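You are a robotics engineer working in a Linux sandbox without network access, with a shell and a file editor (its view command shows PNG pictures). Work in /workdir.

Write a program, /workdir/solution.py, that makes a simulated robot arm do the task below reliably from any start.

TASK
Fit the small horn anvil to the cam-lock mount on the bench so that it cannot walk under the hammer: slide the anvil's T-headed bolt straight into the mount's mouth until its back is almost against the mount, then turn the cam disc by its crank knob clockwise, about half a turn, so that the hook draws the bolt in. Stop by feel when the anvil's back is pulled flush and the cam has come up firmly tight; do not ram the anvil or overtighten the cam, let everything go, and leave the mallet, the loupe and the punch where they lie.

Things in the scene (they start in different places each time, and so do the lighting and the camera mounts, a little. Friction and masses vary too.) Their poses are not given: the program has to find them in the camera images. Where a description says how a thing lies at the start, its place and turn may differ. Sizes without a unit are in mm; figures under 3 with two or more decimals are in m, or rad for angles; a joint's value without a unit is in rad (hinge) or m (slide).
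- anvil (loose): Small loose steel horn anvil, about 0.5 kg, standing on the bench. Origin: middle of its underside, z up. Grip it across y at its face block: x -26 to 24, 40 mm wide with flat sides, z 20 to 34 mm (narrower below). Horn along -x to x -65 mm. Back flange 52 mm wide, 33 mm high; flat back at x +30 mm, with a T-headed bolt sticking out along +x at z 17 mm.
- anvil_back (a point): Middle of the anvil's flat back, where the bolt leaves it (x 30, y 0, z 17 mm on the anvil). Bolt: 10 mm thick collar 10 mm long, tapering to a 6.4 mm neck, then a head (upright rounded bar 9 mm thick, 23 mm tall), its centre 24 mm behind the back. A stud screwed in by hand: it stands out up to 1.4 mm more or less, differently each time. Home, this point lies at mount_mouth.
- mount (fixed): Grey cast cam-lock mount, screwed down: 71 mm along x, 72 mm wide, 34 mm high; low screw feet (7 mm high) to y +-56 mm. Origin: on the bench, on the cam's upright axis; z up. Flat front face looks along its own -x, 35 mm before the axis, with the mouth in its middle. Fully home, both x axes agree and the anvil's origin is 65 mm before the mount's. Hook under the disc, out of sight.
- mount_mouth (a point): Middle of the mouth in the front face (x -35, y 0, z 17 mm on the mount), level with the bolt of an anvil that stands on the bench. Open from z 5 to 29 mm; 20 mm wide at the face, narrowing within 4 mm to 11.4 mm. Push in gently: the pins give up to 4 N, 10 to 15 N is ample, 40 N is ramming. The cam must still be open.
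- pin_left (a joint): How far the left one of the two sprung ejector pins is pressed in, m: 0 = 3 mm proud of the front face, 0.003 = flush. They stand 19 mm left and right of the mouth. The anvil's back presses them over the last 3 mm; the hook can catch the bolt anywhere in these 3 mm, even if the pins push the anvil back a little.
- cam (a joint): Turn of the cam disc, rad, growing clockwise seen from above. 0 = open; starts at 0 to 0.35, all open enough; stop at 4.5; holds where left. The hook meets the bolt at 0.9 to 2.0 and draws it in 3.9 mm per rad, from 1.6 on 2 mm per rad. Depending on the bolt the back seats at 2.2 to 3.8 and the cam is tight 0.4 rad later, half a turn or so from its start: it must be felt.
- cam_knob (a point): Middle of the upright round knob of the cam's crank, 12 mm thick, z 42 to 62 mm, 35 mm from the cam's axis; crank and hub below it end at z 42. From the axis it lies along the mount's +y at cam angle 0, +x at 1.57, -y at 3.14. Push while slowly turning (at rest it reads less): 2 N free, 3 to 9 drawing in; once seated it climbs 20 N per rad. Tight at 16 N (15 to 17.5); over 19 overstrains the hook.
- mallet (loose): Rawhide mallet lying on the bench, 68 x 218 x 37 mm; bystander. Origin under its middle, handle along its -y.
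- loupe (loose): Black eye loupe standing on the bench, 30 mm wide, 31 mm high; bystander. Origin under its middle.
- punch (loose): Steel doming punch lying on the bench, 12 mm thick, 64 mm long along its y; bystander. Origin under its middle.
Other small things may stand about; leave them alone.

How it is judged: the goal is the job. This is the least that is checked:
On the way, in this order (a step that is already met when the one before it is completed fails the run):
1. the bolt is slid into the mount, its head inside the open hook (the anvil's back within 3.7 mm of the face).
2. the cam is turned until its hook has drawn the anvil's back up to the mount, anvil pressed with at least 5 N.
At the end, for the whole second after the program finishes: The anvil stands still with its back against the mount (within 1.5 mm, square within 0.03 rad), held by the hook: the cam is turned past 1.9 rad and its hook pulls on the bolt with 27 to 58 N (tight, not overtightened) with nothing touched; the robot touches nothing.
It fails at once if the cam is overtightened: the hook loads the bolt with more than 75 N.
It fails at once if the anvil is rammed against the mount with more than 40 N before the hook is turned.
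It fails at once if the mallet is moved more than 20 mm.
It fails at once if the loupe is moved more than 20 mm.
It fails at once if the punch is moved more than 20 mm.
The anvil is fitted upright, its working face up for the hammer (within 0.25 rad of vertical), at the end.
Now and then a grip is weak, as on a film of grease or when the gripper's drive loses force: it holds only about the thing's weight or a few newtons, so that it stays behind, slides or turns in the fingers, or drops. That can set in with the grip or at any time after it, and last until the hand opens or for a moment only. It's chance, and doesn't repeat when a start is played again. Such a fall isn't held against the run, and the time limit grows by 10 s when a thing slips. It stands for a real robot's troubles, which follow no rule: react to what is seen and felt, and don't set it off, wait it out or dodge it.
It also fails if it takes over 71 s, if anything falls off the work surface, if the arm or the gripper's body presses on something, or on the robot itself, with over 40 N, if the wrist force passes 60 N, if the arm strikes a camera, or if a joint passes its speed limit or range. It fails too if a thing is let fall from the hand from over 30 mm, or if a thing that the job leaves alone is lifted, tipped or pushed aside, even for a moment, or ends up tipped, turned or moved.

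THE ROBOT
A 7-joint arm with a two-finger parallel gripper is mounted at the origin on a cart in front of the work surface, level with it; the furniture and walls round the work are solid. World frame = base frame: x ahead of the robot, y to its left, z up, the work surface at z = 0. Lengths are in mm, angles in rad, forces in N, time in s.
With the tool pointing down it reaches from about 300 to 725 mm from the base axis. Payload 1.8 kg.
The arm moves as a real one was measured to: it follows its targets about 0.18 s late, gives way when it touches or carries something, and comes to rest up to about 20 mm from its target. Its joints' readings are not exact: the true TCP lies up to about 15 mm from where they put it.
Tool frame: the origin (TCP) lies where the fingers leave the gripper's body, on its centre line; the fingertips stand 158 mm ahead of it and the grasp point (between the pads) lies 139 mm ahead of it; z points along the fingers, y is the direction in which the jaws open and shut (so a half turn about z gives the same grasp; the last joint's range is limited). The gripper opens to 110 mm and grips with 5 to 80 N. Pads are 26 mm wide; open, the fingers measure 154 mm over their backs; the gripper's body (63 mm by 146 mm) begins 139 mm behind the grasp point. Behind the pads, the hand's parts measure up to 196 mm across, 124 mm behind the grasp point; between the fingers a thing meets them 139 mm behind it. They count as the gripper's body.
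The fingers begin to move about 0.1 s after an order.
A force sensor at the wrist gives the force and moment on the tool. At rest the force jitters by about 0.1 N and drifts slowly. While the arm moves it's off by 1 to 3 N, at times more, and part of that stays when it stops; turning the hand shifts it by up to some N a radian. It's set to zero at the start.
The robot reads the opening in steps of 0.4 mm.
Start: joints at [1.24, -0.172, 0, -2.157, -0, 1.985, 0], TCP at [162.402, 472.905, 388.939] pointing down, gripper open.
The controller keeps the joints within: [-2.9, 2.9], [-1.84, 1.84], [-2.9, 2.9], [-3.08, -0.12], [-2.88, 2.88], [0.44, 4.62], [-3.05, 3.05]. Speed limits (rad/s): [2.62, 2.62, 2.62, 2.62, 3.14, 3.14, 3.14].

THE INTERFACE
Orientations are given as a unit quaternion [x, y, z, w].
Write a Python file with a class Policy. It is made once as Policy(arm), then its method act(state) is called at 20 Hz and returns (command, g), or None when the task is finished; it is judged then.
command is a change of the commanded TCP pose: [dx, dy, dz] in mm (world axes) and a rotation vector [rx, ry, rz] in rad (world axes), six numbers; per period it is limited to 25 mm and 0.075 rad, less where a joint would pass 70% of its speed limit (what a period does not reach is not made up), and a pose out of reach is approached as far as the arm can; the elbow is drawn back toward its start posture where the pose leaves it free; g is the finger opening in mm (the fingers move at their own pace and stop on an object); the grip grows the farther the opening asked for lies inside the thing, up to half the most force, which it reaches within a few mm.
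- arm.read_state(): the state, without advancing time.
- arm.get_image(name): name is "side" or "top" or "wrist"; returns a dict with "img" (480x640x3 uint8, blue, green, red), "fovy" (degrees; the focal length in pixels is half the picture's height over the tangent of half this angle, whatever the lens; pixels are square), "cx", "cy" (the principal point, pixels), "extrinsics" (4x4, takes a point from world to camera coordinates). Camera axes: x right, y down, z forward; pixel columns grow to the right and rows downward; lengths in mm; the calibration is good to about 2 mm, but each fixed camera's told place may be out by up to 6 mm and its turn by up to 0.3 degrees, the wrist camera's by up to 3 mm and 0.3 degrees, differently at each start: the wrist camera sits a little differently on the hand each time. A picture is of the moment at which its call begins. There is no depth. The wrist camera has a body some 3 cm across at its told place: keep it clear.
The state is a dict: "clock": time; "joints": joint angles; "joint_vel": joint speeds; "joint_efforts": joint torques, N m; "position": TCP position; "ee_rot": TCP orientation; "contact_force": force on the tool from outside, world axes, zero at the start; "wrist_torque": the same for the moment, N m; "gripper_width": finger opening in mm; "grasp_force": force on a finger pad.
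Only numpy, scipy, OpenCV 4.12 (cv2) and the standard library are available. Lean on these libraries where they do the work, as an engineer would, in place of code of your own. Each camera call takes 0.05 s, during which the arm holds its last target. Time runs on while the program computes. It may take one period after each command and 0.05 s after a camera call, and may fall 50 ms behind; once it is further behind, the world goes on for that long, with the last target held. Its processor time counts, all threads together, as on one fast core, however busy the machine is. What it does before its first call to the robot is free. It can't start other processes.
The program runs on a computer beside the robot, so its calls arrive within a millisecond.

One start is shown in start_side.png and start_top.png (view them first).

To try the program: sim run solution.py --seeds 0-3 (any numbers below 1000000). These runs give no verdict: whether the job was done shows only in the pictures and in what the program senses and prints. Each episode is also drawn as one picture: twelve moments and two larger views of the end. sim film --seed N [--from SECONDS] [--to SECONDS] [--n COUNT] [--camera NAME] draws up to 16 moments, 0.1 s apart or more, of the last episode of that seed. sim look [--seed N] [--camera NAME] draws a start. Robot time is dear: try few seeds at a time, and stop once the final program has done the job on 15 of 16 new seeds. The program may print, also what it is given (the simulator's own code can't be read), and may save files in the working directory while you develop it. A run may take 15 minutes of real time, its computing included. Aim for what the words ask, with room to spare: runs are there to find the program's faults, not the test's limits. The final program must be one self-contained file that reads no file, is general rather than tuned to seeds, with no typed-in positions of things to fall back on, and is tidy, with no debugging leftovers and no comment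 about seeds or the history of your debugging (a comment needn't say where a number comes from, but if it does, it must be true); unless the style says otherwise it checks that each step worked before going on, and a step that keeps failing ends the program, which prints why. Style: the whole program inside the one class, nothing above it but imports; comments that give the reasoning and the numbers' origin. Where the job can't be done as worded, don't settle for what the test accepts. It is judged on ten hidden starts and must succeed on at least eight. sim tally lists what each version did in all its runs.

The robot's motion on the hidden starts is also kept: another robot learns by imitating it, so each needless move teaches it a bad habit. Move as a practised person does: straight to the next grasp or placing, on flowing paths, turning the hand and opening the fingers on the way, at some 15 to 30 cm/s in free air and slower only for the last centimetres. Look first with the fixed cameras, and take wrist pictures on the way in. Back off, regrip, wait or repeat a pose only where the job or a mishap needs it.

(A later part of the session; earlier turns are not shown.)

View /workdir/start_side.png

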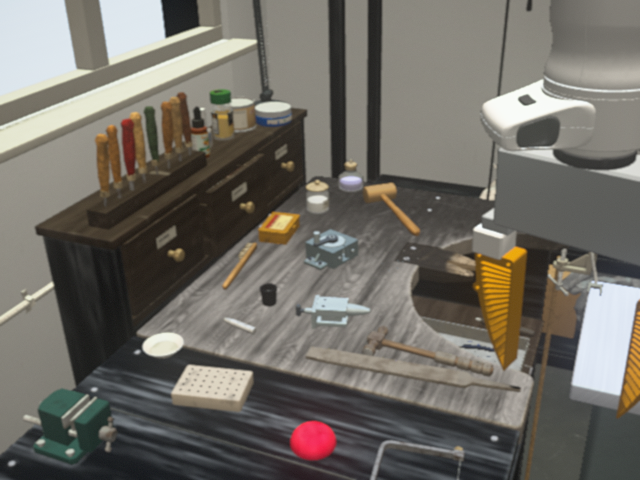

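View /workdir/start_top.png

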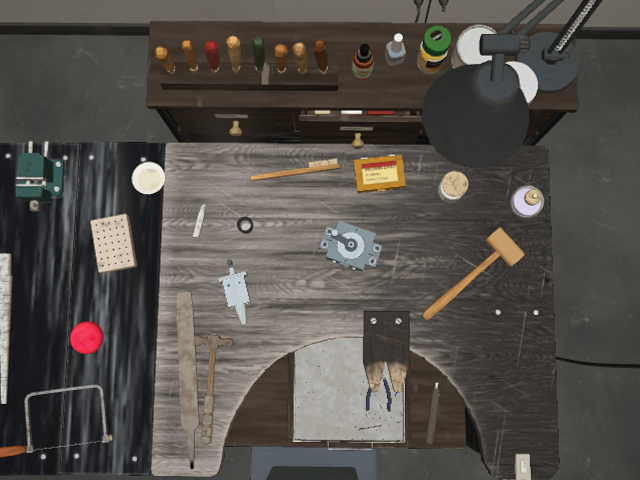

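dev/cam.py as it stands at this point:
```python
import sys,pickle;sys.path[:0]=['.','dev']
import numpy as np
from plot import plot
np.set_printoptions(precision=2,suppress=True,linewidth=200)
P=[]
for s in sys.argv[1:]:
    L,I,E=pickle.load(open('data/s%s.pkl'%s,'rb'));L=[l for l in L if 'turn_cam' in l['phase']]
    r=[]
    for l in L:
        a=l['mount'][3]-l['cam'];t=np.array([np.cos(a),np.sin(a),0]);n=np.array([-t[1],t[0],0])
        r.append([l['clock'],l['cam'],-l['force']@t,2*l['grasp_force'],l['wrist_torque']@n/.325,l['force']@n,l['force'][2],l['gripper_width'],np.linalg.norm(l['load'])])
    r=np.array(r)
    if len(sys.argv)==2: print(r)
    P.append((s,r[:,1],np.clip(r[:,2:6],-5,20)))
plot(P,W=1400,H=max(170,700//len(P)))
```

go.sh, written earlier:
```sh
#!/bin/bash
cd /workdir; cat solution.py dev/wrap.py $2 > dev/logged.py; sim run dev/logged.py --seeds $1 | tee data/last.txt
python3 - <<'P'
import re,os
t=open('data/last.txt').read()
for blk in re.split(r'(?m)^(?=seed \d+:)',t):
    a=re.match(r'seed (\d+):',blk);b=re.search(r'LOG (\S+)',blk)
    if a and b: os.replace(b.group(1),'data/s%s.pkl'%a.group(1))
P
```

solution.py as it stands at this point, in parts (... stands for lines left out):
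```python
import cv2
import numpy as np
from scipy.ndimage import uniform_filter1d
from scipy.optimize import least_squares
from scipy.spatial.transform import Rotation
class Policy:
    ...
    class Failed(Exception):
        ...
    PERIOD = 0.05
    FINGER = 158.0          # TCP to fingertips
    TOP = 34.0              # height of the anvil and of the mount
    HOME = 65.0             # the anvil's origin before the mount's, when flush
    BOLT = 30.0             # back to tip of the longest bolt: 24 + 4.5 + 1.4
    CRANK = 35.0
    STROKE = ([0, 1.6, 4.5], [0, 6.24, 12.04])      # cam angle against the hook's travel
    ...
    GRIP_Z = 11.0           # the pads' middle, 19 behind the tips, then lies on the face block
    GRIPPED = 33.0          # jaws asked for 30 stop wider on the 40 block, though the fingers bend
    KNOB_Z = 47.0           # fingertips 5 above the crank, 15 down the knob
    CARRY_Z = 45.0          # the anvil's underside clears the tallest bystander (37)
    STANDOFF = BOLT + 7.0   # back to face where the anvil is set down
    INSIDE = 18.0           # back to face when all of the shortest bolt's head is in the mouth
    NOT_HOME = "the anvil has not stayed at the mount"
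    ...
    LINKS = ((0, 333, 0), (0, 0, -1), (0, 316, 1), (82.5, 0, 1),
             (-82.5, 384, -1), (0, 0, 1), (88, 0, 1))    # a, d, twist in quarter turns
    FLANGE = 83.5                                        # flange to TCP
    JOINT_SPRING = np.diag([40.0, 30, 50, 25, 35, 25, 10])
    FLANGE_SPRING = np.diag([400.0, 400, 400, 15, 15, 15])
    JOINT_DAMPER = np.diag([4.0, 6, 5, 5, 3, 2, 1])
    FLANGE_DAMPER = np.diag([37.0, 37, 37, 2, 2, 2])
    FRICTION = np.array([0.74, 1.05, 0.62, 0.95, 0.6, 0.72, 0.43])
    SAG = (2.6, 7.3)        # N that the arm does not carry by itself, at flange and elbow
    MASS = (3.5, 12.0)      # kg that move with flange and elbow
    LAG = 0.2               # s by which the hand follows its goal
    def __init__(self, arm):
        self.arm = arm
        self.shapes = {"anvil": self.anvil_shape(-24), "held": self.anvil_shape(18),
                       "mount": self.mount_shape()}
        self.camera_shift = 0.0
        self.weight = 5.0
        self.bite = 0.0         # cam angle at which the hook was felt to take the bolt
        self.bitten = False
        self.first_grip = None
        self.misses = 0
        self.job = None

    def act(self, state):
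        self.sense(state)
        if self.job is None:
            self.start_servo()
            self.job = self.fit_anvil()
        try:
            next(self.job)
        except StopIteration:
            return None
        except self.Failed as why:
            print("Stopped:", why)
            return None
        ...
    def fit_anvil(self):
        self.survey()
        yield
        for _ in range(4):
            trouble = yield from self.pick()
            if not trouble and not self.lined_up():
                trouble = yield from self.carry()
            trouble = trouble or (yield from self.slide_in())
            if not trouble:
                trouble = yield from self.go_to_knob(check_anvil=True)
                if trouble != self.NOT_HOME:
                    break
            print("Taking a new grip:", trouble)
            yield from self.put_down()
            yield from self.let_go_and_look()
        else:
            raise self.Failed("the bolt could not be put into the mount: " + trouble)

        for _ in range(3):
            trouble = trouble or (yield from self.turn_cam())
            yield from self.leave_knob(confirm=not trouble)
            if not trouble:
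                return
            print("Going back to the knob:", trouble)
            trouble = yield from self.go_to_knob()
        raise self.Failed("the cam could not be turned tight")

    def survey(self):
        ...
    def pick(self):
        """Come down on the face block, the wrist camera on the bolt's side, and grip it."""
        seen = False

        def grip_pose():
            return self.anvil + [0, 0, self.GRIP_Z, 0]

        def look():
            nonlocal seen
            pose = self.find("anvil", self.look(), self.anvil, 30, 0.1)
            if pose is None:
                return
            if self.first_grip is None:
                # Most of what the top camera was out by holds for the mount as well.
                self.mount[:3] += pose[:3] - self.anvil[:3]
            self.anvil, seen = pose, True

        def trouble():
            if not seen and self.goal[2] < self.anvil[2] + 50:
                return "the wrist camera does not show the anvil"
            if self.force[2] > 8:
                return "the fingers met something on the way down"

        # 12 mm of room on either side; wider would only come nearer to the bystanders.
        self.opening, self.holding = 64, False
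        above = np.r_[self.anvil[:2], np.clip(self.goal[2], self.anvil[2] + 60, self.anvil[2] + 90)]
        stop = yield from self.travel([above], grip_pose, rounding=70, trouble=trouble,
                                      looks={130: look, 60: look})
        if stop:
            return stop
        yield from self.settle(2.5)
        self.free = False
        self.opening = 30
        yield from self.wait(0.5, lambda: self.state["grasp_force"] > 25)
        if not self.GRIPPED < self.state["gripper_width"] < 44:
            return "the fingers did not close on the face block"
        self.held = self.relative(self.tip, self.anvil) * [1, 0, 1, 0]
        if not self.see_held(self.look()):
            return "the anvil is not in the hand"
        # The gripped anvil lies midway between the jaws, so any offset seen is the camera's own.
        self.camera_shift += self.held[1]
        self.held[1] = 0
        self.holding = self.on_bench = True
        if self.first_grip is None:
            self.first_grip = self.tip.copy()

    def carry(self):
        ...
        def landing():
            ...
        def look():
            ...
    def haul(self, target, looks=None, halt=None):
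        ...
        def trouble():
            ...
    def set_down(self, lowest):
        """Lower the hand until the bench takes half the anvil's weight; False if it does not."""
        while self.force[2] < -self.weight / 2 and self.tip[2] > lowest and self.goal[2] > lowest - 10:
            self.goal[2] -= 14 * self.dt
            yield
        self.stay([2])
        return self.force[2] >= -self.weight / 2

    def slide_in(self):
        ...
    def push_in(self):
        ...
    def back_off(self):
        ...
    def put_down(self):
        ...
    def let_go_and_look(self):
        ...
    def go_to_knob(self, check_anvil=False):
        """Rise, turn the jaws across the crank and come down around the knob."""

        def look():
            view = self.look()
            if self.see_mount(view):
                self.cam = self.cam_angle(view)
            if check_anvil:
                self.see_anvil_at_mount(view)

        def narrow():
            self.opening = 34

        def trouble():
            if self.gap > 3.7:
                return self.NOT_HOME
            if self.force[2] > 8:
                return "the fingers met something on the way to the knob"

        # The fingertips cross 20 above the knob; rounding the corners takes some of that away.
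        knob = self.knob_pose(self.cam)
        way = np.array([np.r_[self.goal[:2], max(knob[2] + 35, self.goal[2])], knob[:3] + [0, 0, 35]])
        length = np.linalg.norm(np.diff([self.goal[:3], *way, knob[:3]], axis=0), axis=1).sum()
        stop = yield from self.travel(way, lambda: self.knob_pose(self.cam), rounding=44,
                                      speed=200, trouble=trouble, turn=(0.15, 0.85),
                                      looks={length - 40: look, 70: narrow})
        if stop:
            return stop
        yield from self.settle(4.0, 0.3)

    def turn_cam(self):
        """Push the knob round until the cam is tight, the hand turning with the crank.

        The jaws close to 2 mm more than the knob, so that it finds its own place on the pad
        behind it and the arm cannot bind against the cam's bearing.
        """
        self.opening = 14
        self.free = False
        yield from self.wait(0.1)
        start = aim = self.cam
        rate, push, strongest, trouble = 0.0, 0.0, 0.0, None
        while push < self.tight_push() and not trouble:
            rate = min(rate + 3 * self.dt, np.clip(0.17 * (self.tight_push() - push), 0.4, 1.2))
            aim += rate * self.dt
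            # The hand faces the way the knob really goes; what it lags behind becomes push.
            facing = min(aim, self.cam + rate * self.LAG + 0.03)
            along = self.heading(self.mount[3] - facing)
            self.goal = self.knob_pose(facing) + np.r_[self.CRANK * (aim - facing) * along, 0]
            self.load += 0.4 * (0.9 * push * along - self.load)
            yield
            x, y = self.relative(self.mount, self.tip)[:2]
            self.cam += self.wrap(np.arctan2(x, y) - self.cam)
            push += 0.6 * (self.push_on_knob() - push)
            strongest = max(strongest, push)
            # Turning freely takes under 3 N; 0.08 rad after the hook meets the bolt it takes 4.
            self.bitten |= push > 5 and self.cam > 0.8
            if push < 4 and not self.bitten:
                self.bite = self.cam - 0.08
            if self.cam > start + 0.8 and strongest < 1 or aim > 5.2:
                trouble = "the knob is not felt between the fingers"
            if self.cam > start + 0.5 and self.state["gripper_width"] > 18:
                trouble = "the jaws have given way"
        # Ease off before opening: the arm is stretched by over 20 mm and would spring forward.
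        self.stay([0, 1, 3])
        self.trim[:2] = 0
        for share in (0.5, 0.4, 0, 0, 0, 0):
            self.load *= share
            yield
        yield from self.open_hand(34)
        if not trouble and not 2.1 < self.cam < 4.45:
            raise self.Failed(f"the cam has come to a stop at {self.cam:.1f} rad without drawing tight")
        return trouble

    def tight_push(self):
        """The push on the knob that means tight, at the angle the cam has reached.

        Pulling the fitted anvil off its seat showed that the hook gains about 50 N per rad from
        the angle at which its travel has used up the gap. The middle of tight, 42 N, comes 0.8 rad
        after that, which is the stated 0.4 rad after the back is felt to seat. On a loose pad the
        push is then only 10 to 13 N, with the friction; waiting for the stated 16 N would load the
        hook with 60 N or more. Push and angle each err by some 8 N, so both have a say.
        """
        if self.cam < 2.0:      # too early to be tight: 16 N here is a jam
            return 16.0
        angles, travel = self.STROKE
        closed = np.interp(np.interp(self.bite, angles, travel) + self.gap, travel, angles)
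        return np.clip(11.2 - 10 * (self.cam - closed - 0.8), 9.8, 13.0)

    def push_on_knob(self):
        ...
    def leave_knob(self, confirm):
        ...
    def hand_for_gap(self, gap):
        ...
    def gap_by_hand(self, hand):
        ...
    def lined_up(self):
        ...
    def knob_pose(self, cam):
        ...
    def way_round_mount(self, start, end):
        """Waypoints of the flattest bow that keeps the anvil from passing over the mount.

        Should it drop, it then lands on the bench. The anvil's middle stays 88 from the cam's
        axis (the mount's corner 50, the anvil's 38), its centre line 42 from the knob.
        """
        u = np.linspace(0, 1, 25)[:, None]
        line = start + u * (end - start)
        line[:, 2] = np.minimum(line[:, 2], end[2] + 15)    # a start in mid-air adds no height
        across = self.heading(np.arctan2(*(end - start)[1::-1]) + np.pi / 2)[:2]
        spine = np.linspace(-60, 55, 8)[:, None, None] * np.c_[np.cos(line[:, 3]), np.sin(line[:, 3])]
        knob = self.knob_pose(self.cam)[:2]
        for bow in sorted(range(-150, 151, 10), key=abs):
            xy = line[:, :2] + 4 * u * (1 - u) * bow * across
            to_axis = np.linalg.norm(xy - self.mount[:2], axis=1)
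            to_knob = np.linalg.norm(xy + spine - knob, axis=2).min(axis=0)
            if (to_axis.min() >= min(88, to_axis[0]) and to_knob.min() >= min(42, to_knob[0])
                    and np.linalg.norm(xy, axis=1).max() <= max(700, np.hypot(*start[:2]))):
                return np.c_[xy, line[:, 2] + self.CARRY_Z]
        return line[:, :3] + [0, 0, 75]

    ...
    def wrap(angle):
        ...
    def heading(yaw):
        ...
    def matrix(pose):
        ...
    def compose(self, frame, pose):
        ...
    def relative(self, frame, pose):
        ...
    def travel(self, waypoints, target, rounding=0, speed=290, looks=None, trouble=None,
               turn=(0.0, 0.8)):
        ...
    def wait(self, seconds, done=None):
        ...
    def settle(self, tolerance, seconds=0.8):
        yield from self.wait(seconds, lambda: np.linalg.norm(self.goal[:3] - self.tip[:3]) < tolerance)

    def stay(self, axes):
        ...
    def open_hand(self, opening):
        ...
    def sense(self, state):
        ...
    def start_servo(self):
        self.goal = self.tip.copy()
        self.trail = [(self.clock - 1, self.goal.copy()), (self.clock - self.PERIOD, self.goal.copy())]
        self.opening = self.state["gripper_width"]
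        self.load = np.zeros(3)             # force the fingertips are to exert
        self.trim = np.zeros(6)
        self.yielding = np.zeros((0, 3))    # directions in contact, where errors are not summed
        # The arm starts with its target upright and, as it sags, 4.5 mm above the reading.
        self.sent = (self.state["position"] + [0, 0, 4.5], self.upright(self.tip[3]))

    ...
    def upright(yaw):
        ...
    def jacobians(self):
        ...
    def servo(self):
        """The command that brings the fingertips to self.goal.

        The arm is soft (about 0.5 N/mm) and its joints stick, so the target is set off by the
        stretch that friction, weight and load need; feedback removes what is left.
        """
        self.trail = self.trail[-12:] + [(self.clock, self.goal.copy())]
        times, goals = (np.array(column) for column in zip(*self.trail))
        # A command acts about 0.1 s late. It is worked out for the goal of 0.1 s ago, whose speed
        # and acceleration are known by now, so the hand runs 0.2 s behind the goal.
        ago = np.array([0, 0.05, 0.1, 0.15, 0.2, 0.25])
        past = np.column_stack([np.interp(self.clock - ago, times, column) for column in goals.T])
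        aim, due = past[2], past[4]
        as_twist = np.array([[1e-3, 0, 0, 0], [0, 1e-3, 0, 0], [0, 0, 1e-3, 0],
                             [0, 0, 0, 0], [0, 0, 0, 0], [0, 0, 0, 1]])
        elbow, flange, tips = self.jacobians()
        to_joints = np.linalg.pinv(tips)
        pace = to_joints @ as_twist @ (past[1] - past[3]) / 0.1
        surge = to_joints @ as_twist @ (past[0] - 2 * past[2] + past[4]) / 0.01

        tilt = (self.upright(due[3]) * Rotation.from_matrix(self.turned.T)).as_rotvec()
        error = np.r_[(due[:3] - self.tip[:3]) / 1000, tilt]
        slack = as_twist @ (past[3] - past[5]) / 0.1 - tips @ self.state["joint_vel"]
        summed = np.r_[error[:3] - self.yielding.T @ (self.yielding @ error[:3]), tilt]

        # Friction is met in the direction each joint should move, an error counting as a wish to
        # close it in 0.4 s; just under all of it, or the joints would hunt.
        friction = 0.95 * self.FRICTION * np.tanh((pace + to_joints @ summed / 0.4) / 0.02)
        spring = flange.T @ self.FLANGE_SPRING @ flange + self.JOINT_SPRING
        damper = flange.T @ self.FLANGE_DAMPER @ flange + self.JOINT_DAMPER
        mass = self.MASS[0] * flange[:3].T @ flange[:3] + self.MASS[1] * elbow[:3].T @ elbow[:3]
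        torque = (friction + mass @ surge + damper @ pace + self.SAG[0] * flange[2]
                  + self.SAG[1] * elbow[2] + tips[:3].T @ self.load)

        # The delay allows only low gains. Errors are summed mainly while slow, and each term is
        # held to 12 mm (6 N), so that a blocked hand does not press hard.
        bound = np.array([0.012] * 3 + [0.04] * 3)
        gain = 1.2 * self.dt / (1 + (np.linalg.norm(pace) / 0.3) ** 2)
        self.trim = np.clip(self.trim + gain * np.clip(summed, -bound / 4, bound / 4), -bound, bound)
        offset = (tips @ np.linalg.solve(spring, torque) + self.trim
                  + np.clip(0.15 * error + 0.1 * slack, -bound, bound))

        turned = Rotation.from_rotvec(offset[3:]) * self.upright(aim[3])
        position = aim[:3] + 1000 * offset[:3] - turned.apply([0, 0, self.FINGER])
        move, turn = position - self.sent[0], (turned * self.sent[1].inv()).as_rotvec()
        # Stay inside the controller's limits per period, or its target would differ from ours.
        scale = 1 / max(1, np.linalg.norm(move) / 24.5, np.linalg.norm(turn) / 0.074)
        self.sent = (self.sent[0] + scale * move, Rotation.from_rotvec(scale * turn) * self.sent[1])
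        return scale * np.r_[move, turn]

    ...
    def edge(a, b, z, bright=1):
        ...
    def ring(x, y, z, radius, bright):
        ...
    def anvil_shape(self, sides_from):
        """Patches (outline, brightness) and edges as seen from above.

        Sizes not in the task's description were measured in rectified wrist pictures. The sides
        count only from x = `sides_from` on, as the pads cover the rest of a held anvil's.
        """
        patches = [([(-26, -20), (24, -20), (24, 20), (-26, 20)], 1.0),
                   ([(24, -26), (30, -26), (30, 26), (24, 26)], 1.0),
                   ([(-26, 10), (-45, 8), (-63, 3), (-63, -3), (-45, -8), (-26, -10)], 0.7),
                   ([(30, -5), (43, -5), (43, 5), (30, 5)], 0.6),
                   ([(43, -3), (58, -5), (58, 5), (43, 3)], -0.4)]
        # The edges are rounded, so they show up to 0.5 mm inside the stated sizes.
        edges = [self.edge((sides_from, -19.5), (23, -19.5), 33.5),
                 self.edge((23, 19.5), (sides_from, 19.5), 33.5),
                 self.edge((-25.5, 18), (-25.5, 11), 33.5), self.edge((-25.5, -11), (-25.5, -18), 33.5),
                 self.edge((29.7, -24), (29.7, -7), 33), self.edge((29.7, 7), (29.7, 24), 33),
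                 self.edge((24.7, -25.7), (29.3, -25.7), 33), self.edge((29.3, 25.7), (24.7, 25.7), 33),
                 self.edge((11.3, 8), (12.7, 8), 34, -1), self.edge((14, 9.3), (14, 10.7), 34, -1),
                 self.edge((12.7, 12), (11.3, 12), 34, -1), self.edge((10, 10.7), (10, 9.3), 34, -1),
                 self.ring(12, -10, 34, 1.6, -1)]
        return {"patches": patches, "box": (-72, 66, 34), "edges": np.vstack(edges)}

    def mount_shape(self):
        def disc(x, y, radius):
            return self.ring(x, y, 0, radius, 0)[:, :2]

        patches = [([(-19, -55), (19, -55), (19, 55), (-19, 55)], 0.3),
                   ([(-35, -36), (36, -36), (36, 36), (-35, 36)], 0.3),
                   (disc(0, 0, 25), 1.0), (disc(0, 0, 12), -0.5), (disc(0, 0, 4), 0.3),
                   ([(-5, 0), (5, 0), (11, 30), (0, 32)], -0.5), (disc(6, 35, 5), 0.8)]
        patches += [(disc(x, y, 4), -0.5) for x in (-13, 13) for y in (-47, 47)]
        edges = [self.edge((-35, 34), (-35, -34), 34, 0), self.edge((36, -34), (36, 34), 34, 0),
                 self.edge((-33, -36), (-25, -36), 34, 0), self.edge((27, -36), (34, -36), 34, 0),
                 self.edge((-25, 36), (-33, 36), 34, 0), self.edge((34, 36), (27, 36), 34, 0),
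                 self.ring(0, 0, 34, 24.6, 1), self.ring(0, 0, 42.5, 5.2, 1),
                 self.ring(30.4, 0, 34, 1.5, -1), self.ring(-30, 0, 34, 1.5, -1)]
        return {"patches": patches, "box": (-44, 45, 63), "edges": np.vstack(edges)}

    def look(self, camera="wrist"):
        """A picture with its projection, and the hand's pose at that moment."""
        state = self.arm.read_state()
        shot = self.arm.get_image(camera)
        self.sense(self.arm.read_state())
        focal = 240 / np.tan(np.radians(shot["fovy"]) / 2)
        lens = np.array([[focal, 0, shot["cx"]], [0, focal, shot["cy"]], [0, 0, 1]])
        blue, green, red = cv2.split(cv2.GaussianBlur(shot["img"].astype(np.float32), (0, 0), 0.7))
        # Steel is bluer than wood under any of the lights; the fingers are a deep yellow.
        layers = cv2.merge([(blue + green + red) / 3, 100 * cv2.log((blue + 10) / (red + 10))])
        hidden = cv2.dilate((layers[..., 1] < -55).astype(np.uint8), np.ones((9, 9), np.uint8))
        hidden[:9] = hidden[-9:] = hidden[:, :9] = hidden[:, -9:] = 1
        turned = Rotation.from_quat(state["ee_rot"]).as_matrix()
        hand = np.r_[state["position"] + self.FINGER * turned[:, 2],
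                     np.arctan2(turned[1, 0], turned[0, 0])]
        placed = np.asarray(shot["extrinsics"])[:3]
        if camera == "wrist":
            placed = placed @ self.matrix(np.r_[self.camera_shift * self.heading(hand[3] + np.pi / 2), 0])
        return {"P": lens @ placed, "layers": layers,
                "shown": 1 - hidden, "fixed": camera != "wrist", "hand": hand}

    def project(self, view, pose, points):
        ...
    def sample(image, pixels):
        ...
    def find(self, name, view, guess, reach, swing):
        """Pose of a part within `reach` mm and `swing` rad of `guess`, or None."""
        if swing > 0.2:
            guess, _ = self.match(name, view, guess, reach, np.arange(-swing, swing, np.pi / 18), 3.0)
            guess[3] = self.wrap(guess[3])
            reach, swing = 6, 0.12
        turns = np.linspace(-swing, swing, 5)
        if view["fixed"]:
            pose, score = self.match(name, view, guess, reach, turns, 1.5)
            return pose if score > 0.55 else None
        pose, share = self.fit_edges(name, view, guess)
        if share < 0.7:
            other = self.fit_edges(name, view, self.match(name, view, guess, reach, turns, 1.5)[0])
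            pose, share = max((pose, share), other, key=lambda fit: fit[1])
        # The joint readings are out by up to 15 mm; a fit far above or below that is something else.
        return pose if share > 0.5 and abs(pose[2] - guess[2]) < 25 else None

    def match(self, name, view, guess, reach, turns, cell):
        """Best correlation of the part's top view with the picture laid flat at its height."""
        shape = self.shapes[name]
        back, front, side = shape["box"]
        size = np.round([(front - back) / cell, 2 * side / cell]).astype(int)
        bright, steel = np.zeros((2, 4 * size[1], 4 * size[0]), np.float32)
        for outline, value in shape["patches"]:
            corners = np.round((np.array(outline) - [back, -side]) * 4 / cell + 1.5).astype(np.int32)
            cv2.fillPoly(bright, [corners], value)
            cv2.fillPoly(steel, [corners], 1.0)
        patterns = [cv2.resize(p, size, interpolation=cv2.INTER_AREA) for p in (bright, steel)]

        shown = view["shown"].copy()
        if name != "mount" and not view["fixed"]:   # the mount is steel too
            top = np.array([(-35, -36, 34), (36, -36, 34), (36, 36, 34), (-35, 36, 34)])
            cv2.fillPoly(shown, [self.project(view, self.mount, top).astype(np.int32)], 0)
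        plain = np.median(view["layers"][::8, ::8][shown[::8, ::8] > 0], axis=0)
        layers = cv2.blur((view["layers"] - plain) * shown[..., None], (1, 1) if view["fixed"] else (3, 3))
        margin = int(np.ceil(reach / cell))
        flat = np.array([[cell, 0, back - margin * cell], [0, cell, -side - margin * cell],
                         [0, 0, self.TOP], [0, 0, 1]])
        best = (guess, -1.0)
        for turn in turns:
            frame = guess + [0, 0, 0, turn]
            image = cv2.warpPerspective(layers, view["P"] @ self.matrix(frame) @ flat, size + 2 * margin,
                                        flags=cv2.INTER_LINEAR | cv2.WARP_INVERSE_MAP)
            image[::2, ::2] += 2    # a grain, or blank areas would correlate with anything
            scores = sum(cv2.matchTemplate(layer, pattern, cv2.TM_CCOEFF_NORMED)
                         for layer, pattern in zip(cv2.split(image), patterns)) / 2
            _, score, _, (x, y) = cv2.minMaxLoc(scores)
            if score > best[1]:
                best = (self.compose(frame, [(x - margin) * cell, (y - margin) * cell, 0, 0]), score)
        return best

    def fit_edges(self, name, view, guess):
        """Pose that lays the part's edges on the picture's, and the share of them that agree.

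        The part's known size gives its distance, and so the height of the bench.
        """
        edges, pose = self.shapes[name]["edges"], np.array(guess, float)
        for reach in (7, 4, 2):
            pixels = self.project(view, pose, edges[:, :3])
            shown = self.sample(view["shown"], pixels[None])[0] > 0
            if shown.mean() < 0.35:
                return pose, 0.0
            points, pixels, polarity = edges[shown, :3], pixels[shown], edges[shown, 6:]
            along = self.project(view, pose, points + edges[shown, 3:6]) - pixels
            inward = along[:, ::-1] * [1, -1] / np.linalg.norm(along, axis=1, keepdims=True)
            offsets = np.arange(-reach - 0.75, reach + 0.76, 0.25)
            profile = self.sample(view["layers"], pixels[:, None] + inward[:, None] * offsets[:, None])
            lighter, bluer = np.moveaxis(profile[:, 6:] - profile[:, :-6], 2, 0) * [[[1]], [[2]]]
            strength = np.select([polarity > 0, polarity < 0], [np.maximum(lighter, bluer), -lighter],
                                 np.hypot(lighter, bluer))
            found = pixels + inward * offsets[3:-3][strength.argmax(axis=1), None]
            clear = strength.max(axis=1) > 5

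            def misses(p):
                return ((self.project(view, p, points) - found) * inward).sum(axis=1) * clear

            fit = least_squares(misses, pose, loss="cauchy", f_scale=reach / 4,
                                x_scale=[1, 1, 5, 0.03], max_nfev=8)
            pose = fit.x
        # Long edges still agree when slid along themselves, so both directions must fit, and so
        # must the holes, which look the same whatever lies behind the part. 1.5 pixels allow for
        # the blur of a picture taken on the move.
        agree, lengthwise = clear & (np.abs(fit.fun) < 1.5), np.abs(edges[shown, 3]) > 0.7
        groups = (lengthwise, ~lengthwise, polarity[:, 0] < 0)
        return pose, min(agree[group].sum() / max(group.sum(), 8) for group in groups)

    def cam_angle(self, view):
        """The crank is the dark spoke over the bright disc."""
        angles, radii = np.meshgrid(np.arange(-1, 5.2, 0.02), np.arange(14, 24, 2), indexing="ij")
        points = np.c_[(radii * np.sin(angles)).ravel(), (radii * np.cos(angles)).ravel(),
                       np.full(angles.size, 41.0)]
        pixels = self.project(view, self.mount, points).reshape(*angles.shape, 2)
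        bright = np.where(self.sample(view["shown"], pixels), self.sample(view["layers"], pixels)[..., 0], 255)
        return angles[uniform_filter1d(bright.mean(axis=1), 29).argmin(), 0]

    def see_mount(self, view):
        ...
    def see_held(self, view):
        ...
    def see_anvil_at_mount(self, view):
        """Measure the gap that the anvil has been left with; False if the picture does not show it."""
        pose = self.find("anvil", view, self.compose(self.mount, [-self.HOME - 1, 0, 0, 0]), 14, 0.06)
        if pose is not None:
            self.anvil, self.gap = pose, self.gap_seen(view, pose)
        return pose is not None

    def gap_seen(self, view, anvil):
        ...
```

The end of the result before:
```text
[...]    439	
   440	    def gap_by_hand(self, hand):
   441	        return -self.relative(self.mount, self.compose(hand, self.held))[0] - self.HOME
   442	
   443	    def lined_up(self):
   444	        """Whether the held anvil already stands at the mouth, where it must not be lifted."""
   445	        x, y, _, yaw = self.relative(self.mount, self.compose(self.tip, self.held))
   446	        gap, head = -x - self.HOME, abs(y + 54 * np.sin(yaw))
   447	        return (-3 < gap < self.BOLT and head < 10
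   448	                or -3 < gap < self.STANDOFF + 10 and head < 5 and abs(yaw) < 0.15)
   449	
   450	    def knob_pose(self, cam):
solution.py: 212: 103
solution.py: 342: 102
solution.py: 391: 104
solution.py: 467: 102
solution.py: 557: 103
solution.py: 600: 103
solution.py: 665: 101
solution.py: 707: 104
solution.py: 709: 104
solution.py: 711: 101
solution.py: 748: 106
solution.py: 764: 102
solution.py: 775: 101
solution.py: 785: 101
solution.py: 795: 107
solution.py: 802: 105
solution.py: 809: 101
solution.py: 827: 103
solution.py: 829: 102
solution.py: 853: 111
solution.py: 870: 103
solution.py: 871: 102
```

```bash
cd /workdir && python3 - <<'P'
s=open('solution.py').read()
def rep(a,b):
    global s
    assert s.count(a)==1,(s.count(a),a)
    s=s.replace(a,b)
def block(a,b,new):
    global s
    i=s.index(a);j=s.index(b,i);s=s[:i]+new+s[j:]
block('        self.camera_shift = 0.0','\n    def act(','''        self.job = None
        self.anvil = self.mount = None  # poses as last seen
        self.cam = None                 # the cam's angle
        self.camera_shift = 0.0         # sideways error in the wrist camera's told place
        self.weight = 5.0               # of the anvil, until it is weighed
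        self.first_grip = None          # the hand's pose when it first took the anvil
        self.holding = False
        self.held = None                # the anvil's pose relative to the hand
        self.on_bench = True            # whether the bench is under the held anvil
        self.misses = 0                 # times the bolt was blocked short of the mouth
        self.gap = None                 # from the anvil's back to the mount's face, as last seen
        self.bite = 0.0                 # cam angle at which the hook was felt to meet the bolt
        self.bitten = False
''')
rep('for _ in range(4):\n            trouble = yield from self.pick()','for _ in range(5):\n            trouble = yield from self.pick()')
rep('self.opening, self.holding = 64, False','self.opening = 64')
block('''        Pulling the fitted anvil off''','''        """
        if self.cam < 2.0''','''        Pulling the fitted anvil off its seat showed that the hook gains about 50 N per rad from
        the angle at which its travel has used up the gap. The middle of tight, 42 N, comes 0.8 rad
        later, which is about the stated 0.4 rad after the back seats. On a loose pad the push is
        then only 10 to 13 N, depending on friction; the stated 16 N would mean 50 to 75 N on the
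        hook. Push and angle each tell the hook's load to within some 10 N, so both have a say.
''')
rep('''        while self.force[2] < -self.weight / 2 and self.tip[2] > lowest and self.goal[2] > lowest - 10:
''','''        while self.force[2] < -self.weight / 2 and min(self.tip[2], self.goal[2] + 10) > lowest:
''')
rep('''        way = np.array([np.r_[self.goal[:2], max(knob[2] + 35, self.goal[2])], knob[:3] + [0, 0, 35]])
''','''        way = [np.r_[self.goal[:2], max(knob[2] + 35, self.goal[2])], knob[:3] + [0, 0, 35]]
''')
rep('''f"the cam has come to a stop at {self.cam:.1f} rad without drawing tight"''','''f"the cam has jammed at {self.cam:.1f} rad without drawing tight"''')
rep('''        spine = np.linspace(-60, 55, 8)[:, None, None] * np.c_[np.cos(line[:, 3]), np.sin(line[:, 3])]
''','''        facing = np.c_[np.cos(line[:, 3]), np.sin(line[:, 3])]
        spine = np.linspace(-60, 55, 8)[:, None, None] * facing
''')
rep('''        yield from self.wait(seconds, lambda: np.linalg.norm(self.goal[:3] - self.tip[:3]) < tolerance)
''','''        yield from self.wait(seconds,
                             lambda: np.linalg.norm(self.goal[:3] - self.tip[:3]) < tolerance)
''')
rep('''        self.trail = [(self.clock - 1, self.goal.copy()), (self.clock - self.PERIOD, self.goal.copy())]
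''','''        self.trail = [(self.clock - ago, self.goal.copy()) for ago in (1, self.PERIOD)]
''')
rep('''        self.trim = np.clip(self.trim + gain * np.clip(summed, -bound / 4, bound / 4), -bound, bound)
''','''        self.trim += gain * np.clip(summed, -bound / 4, bound / 4)
        self.trim = np.clip(self.trim, -bound, bound)
''')
rep('''                 self.edge((-25.5, 18), (-25.5, 11), 33.5), self.edge((-25.5, -11), (-25.5, -18), 33.5),
''','''                 self.edge((-25.5, 18), (-25.5, 11), 33.5),
                 self.edge((-25.5, -11), (-25.5, -18), 33.5),
''')
rep('''                 self.edge((24.7, -25.7), (29.3, -25.7), 33), self.edge((29.3, 25.7), (24.7, 25.7), 33),
                 self.edge((11.3, 8), (12.7, 8), 34, -1), self.edge((14, 9.3), (14, 10.7), 34, -1),
                 self.edge((12.7, 12), (11.3, 12), 34, -1), self.edge((10, 10.7), (10, 9.3), 34, -1),
                 self.ring(12, -10, 34, 1.6, -1)]
        return {"patches": patches, "box": (-72, 66, 34), "edges": np.vstack(edges)}
''','''                 self.edge((24.7, -25.7), (29.3, -25.7), 33),
                 self.edge((29.3, 25.7), (24.7, 25.7), 33)]
        # The face has a square hole and a round one.
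        holes = [self.edge((11.3, 8), (12.7, 8), 34, -1), self.edge((14, 9.3), (14, 10.7), 34, -1),
                 self.edge((10, 10.7), (10, 9.3), 34, -1), self.ring(12, -10, 34, 1.6, -1),
                 self.edge((12.7, 12), (11.3, 12), 34, -1)]
        return {"patches": patches, "box": (-72, 66, 34), "edges": np.vstack(edges + holes)}
''')
rep('''    def mount_shape(self):
''','''    def mount_shape(self):
        """The same for the mount: feet, body, bright disc, dark hub and crank, screws and holes."""
''')
rep('''            placed = placed @ self.matrix(np.r_[self.camera_shift * self.heading(hand[3] + np.pi / 2), 0])
''','''            sideways = self.heading(hand[3] + np.pi / 2)
            placed = placed @ self.matrix(np.r_[self.camera_shift * sideways, 0])
''')
rep('''            guess, _ = self.match(name, view, guess, reach, np.arange(-swing, swing, np.pi / 18), 3.0)
''','''            turns = np.arange(-swing, swing, np.pi / 18)
            guess, _ = self.match(name, view, guess, reach, turns, 3.0)
''')
rep('''            other = self.fit_edges(name, view, self.match(name, view, guess, reach, turns, 1.5)[0])
''','''            matched, _ = self.match(name, view, guess, reach, turns, 1.5)
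            other = self.fit_edges(name, view, matched)
''')
rep('''        # The joint readings are out by up to 15 mm; a fit far above or below that is something else.
''','''        # The joint readings are out by up to 15 mm; a fit much higher or lower is something else.
''')
rep('''            corners = np.round((np.array(outline) - [back, -side]) * 4 / cell + 1.5).astype(np.int32)
''','''            corners = np.int32(np.round((np.array(outline) - [back, -side]) * 4 / cell + 1.5))
''')
rep('''        layers = cv2.blur((view["layers"] - plain) * shown[..., None], (1, 1) if view["fixed"] else (3, 3))
''','''        layers = (view["layers"] - plain) * shown[..., None]
        if not view["fixed"]:
            layers = cv2.blur(layers, (3, 3))
''')
rep('''            image = cv2.warpPerspective(layers, view["P"] @ self.matrix(frame) @ flat, size + 2 * margin,
                                        flags=cv2.INTER_LINEAR | cv2.WARP_INVERSE_MAP)
''','''            image = cv2.warpPerspective(layers, view["P"] @ self.matrix(frame) @ flat,
                                        size + 2 * margin,
                                        flags=cv2.INTER_LINEAR | cv2.WARP_INVERSE_MAP)
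''')
rep('''                best = (self.compose(frame, [(x - margin) * cell, (y - margin) * cell, 0, 0]), score)
''','''                best = self.compose(frame, [(x - margin) * cell, (y - margin) * cell, 0, 0]), score
''')
rep('''            profile = self.sample(view["layers"], pixels[:, None] + inward[:, None] * offsets[:, None])
''','''            across = pixels[:, None] + inward[:, None] * offsets[:, None]
            profile = self.sample(view["layers"], across)
''')
rep('''            strength = np.select([polarity > 0, polarity < 0], [np.maximum(lighter, bluer), -lighter],
                                 np.hypot(lighter, bluer))
''','''            strength = np.select([polarity > 0, polarity < 0],
                                 [np.maximum(lighter, bluer), -lighter], np.hypot(lighter, bluer))
''')
rep('''        bright = np.where(self.sample(view["shown"], pixels), self.sample(view["layers"], pixels)[..., 0], 255)
''','''        bright = self.sample(view["layers"], pixels)[..., 0]
        bright[self.sample(view["shown"], pixels) == 0] = 255
''')
rep('''        """Measure the gap that the anvil has been left with; False if the picture does not show it."""
        pose = self.find("anvil", view, self.compose(self.mount, [-self.HOME - 1, 0, 0, 0]), 14, 0.06)
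''','''        """Measure the gap the anvil has been left with; False if the picture does not show it."""
        home = self.compose(self.mount, [-self.HOME - 1, 0, 0, 0])
        pose = self.find("anvil", view, home, 14, 0.06)
''')
open('solution.py','w').write(s)
P
awk 'length>100{print FILENAME": "FNR": "length}' solution.py; dev/go.sh 100-103; python3 dev/knee.py 100 101 102 103 | cut -c1-70;  python3 dev/cam.py 100 101 102 103
```

View /workdir/m.png

```text
seed 100: ran (14.98 s, 0.28 s of it while the program computed)
  peaks (forces smoothed over 0.04 s; joint_speed as a share of its limit): {'wrist_N': 11.59, 'joint_speed': 0.45}
  printed:
    7.53 gap 1.80  yaw -0.002 cam 0.18
    8.03 gap 1.63  yaw 0.004 cam 0.24
    13.58 gap -0.06  yaw 0.001 cam 2.90
    bite 1.42 peak 12.3 LOG data/r_1799222109219.pkl t=13.6
seed 101: ran (20.53 s, 0.28 s of it while the program computed)
  peaks (forces smoothed over 0.04 s; joint_speed as a share of its limit): {'wrist_N': 15.33, 'joint_speed': 0.43}
  printed:
    Taking a new grip: the anvil has left the hand
    9.18 gap 18.77  yaw 0.000 cam 0.10
    Taking a new grip: the bolt is stuck in the mouth
    12.88 gap 2.73  yaw -0.007 cam 0.10
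    13.38 gap 2.89  yaw 0.000 cam 0.04
    19.13 gap 0.01  yaw -0.004 cam 2.72
    bite 1.04 peak 11.4 LOG data/r_1799222115182.pkl t=19.1
seed 102: ran (15.23 s, 0.28 s of it while the program computed)
  peaks (forces smoothed over 0.04 s; joint_speed as a share of its limit): {'wrist_N': 11.39, 'joint_speed': 0.43}
  printed:
    7.83 gap 1.05  yaw -0.001 cam 0.34
    8.33 gap 1.29  yaw -0.001 cam 0.36
    13.83 gap -0.07  yaw -0.003 cam 2.92
    bite 1.55 peak 11.6 LOG data/r_1799222107639.pkl t=13.8
seed 103: ran (34.88 s, 0.28 s of it while the program computed)
  peaks (forces smoothed over 0.04 s; joint_speed as a share of its limit): {'wrist_N': 15.27, 'joint_speed': 0.44}
  printed:
    Taking a new grip: the anvil has left the hand
    9.53 gap 18.98  yaw 0.000 cam 0.26
    Taking a new grip: the bolt is stuck in the mouth
    12.78 gap 19.32  yaw 0.005 cam 0.26
    14.68 gap 19.46  yaw 0.004 cam 0.26
    16.53 gap 19.42  yaw 0.000 cam 0.26
    Taking a new grip: the bolt did not go in
    27.18 gap 2.61  yaw -0.003 cam 0.26
    27.68 gap 2.43  yaw 0.004 cam 0.26
    33.48 gap -0.18  yaw -0.003 cam 3.14
    bite 1.36 peak 11.5 LOG data/r_1799222134336.pkl t=33.5
seed 100 drawn, picture: /workdir/pics/film_40_100.png
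seed 101 drawn, picture: /workdir/pics/film_40_101.png
seed 102 drawn, picture: /workdir/pics/film_40_102.png
seed 103 drawn, picture: /workdir/pics/film_40_103.png
4 run
100    gap 1.62 free 2.5 bite 1.48 th0 2.04 end 0.88 | push at +.1 .5 
101    gap 2.90 free 2.6 bite 1.09 th0 1.92 end 0.88 | push at +.1 .5 
102    gap 1.29 free 2.5 bite 1.61 th0 2.13 end 0.90 | push at +.1 .5 
103    gap 2.37 free 2.6 bite 1.43 th0 2.32 end 0.90 | push at +.1 .5
```

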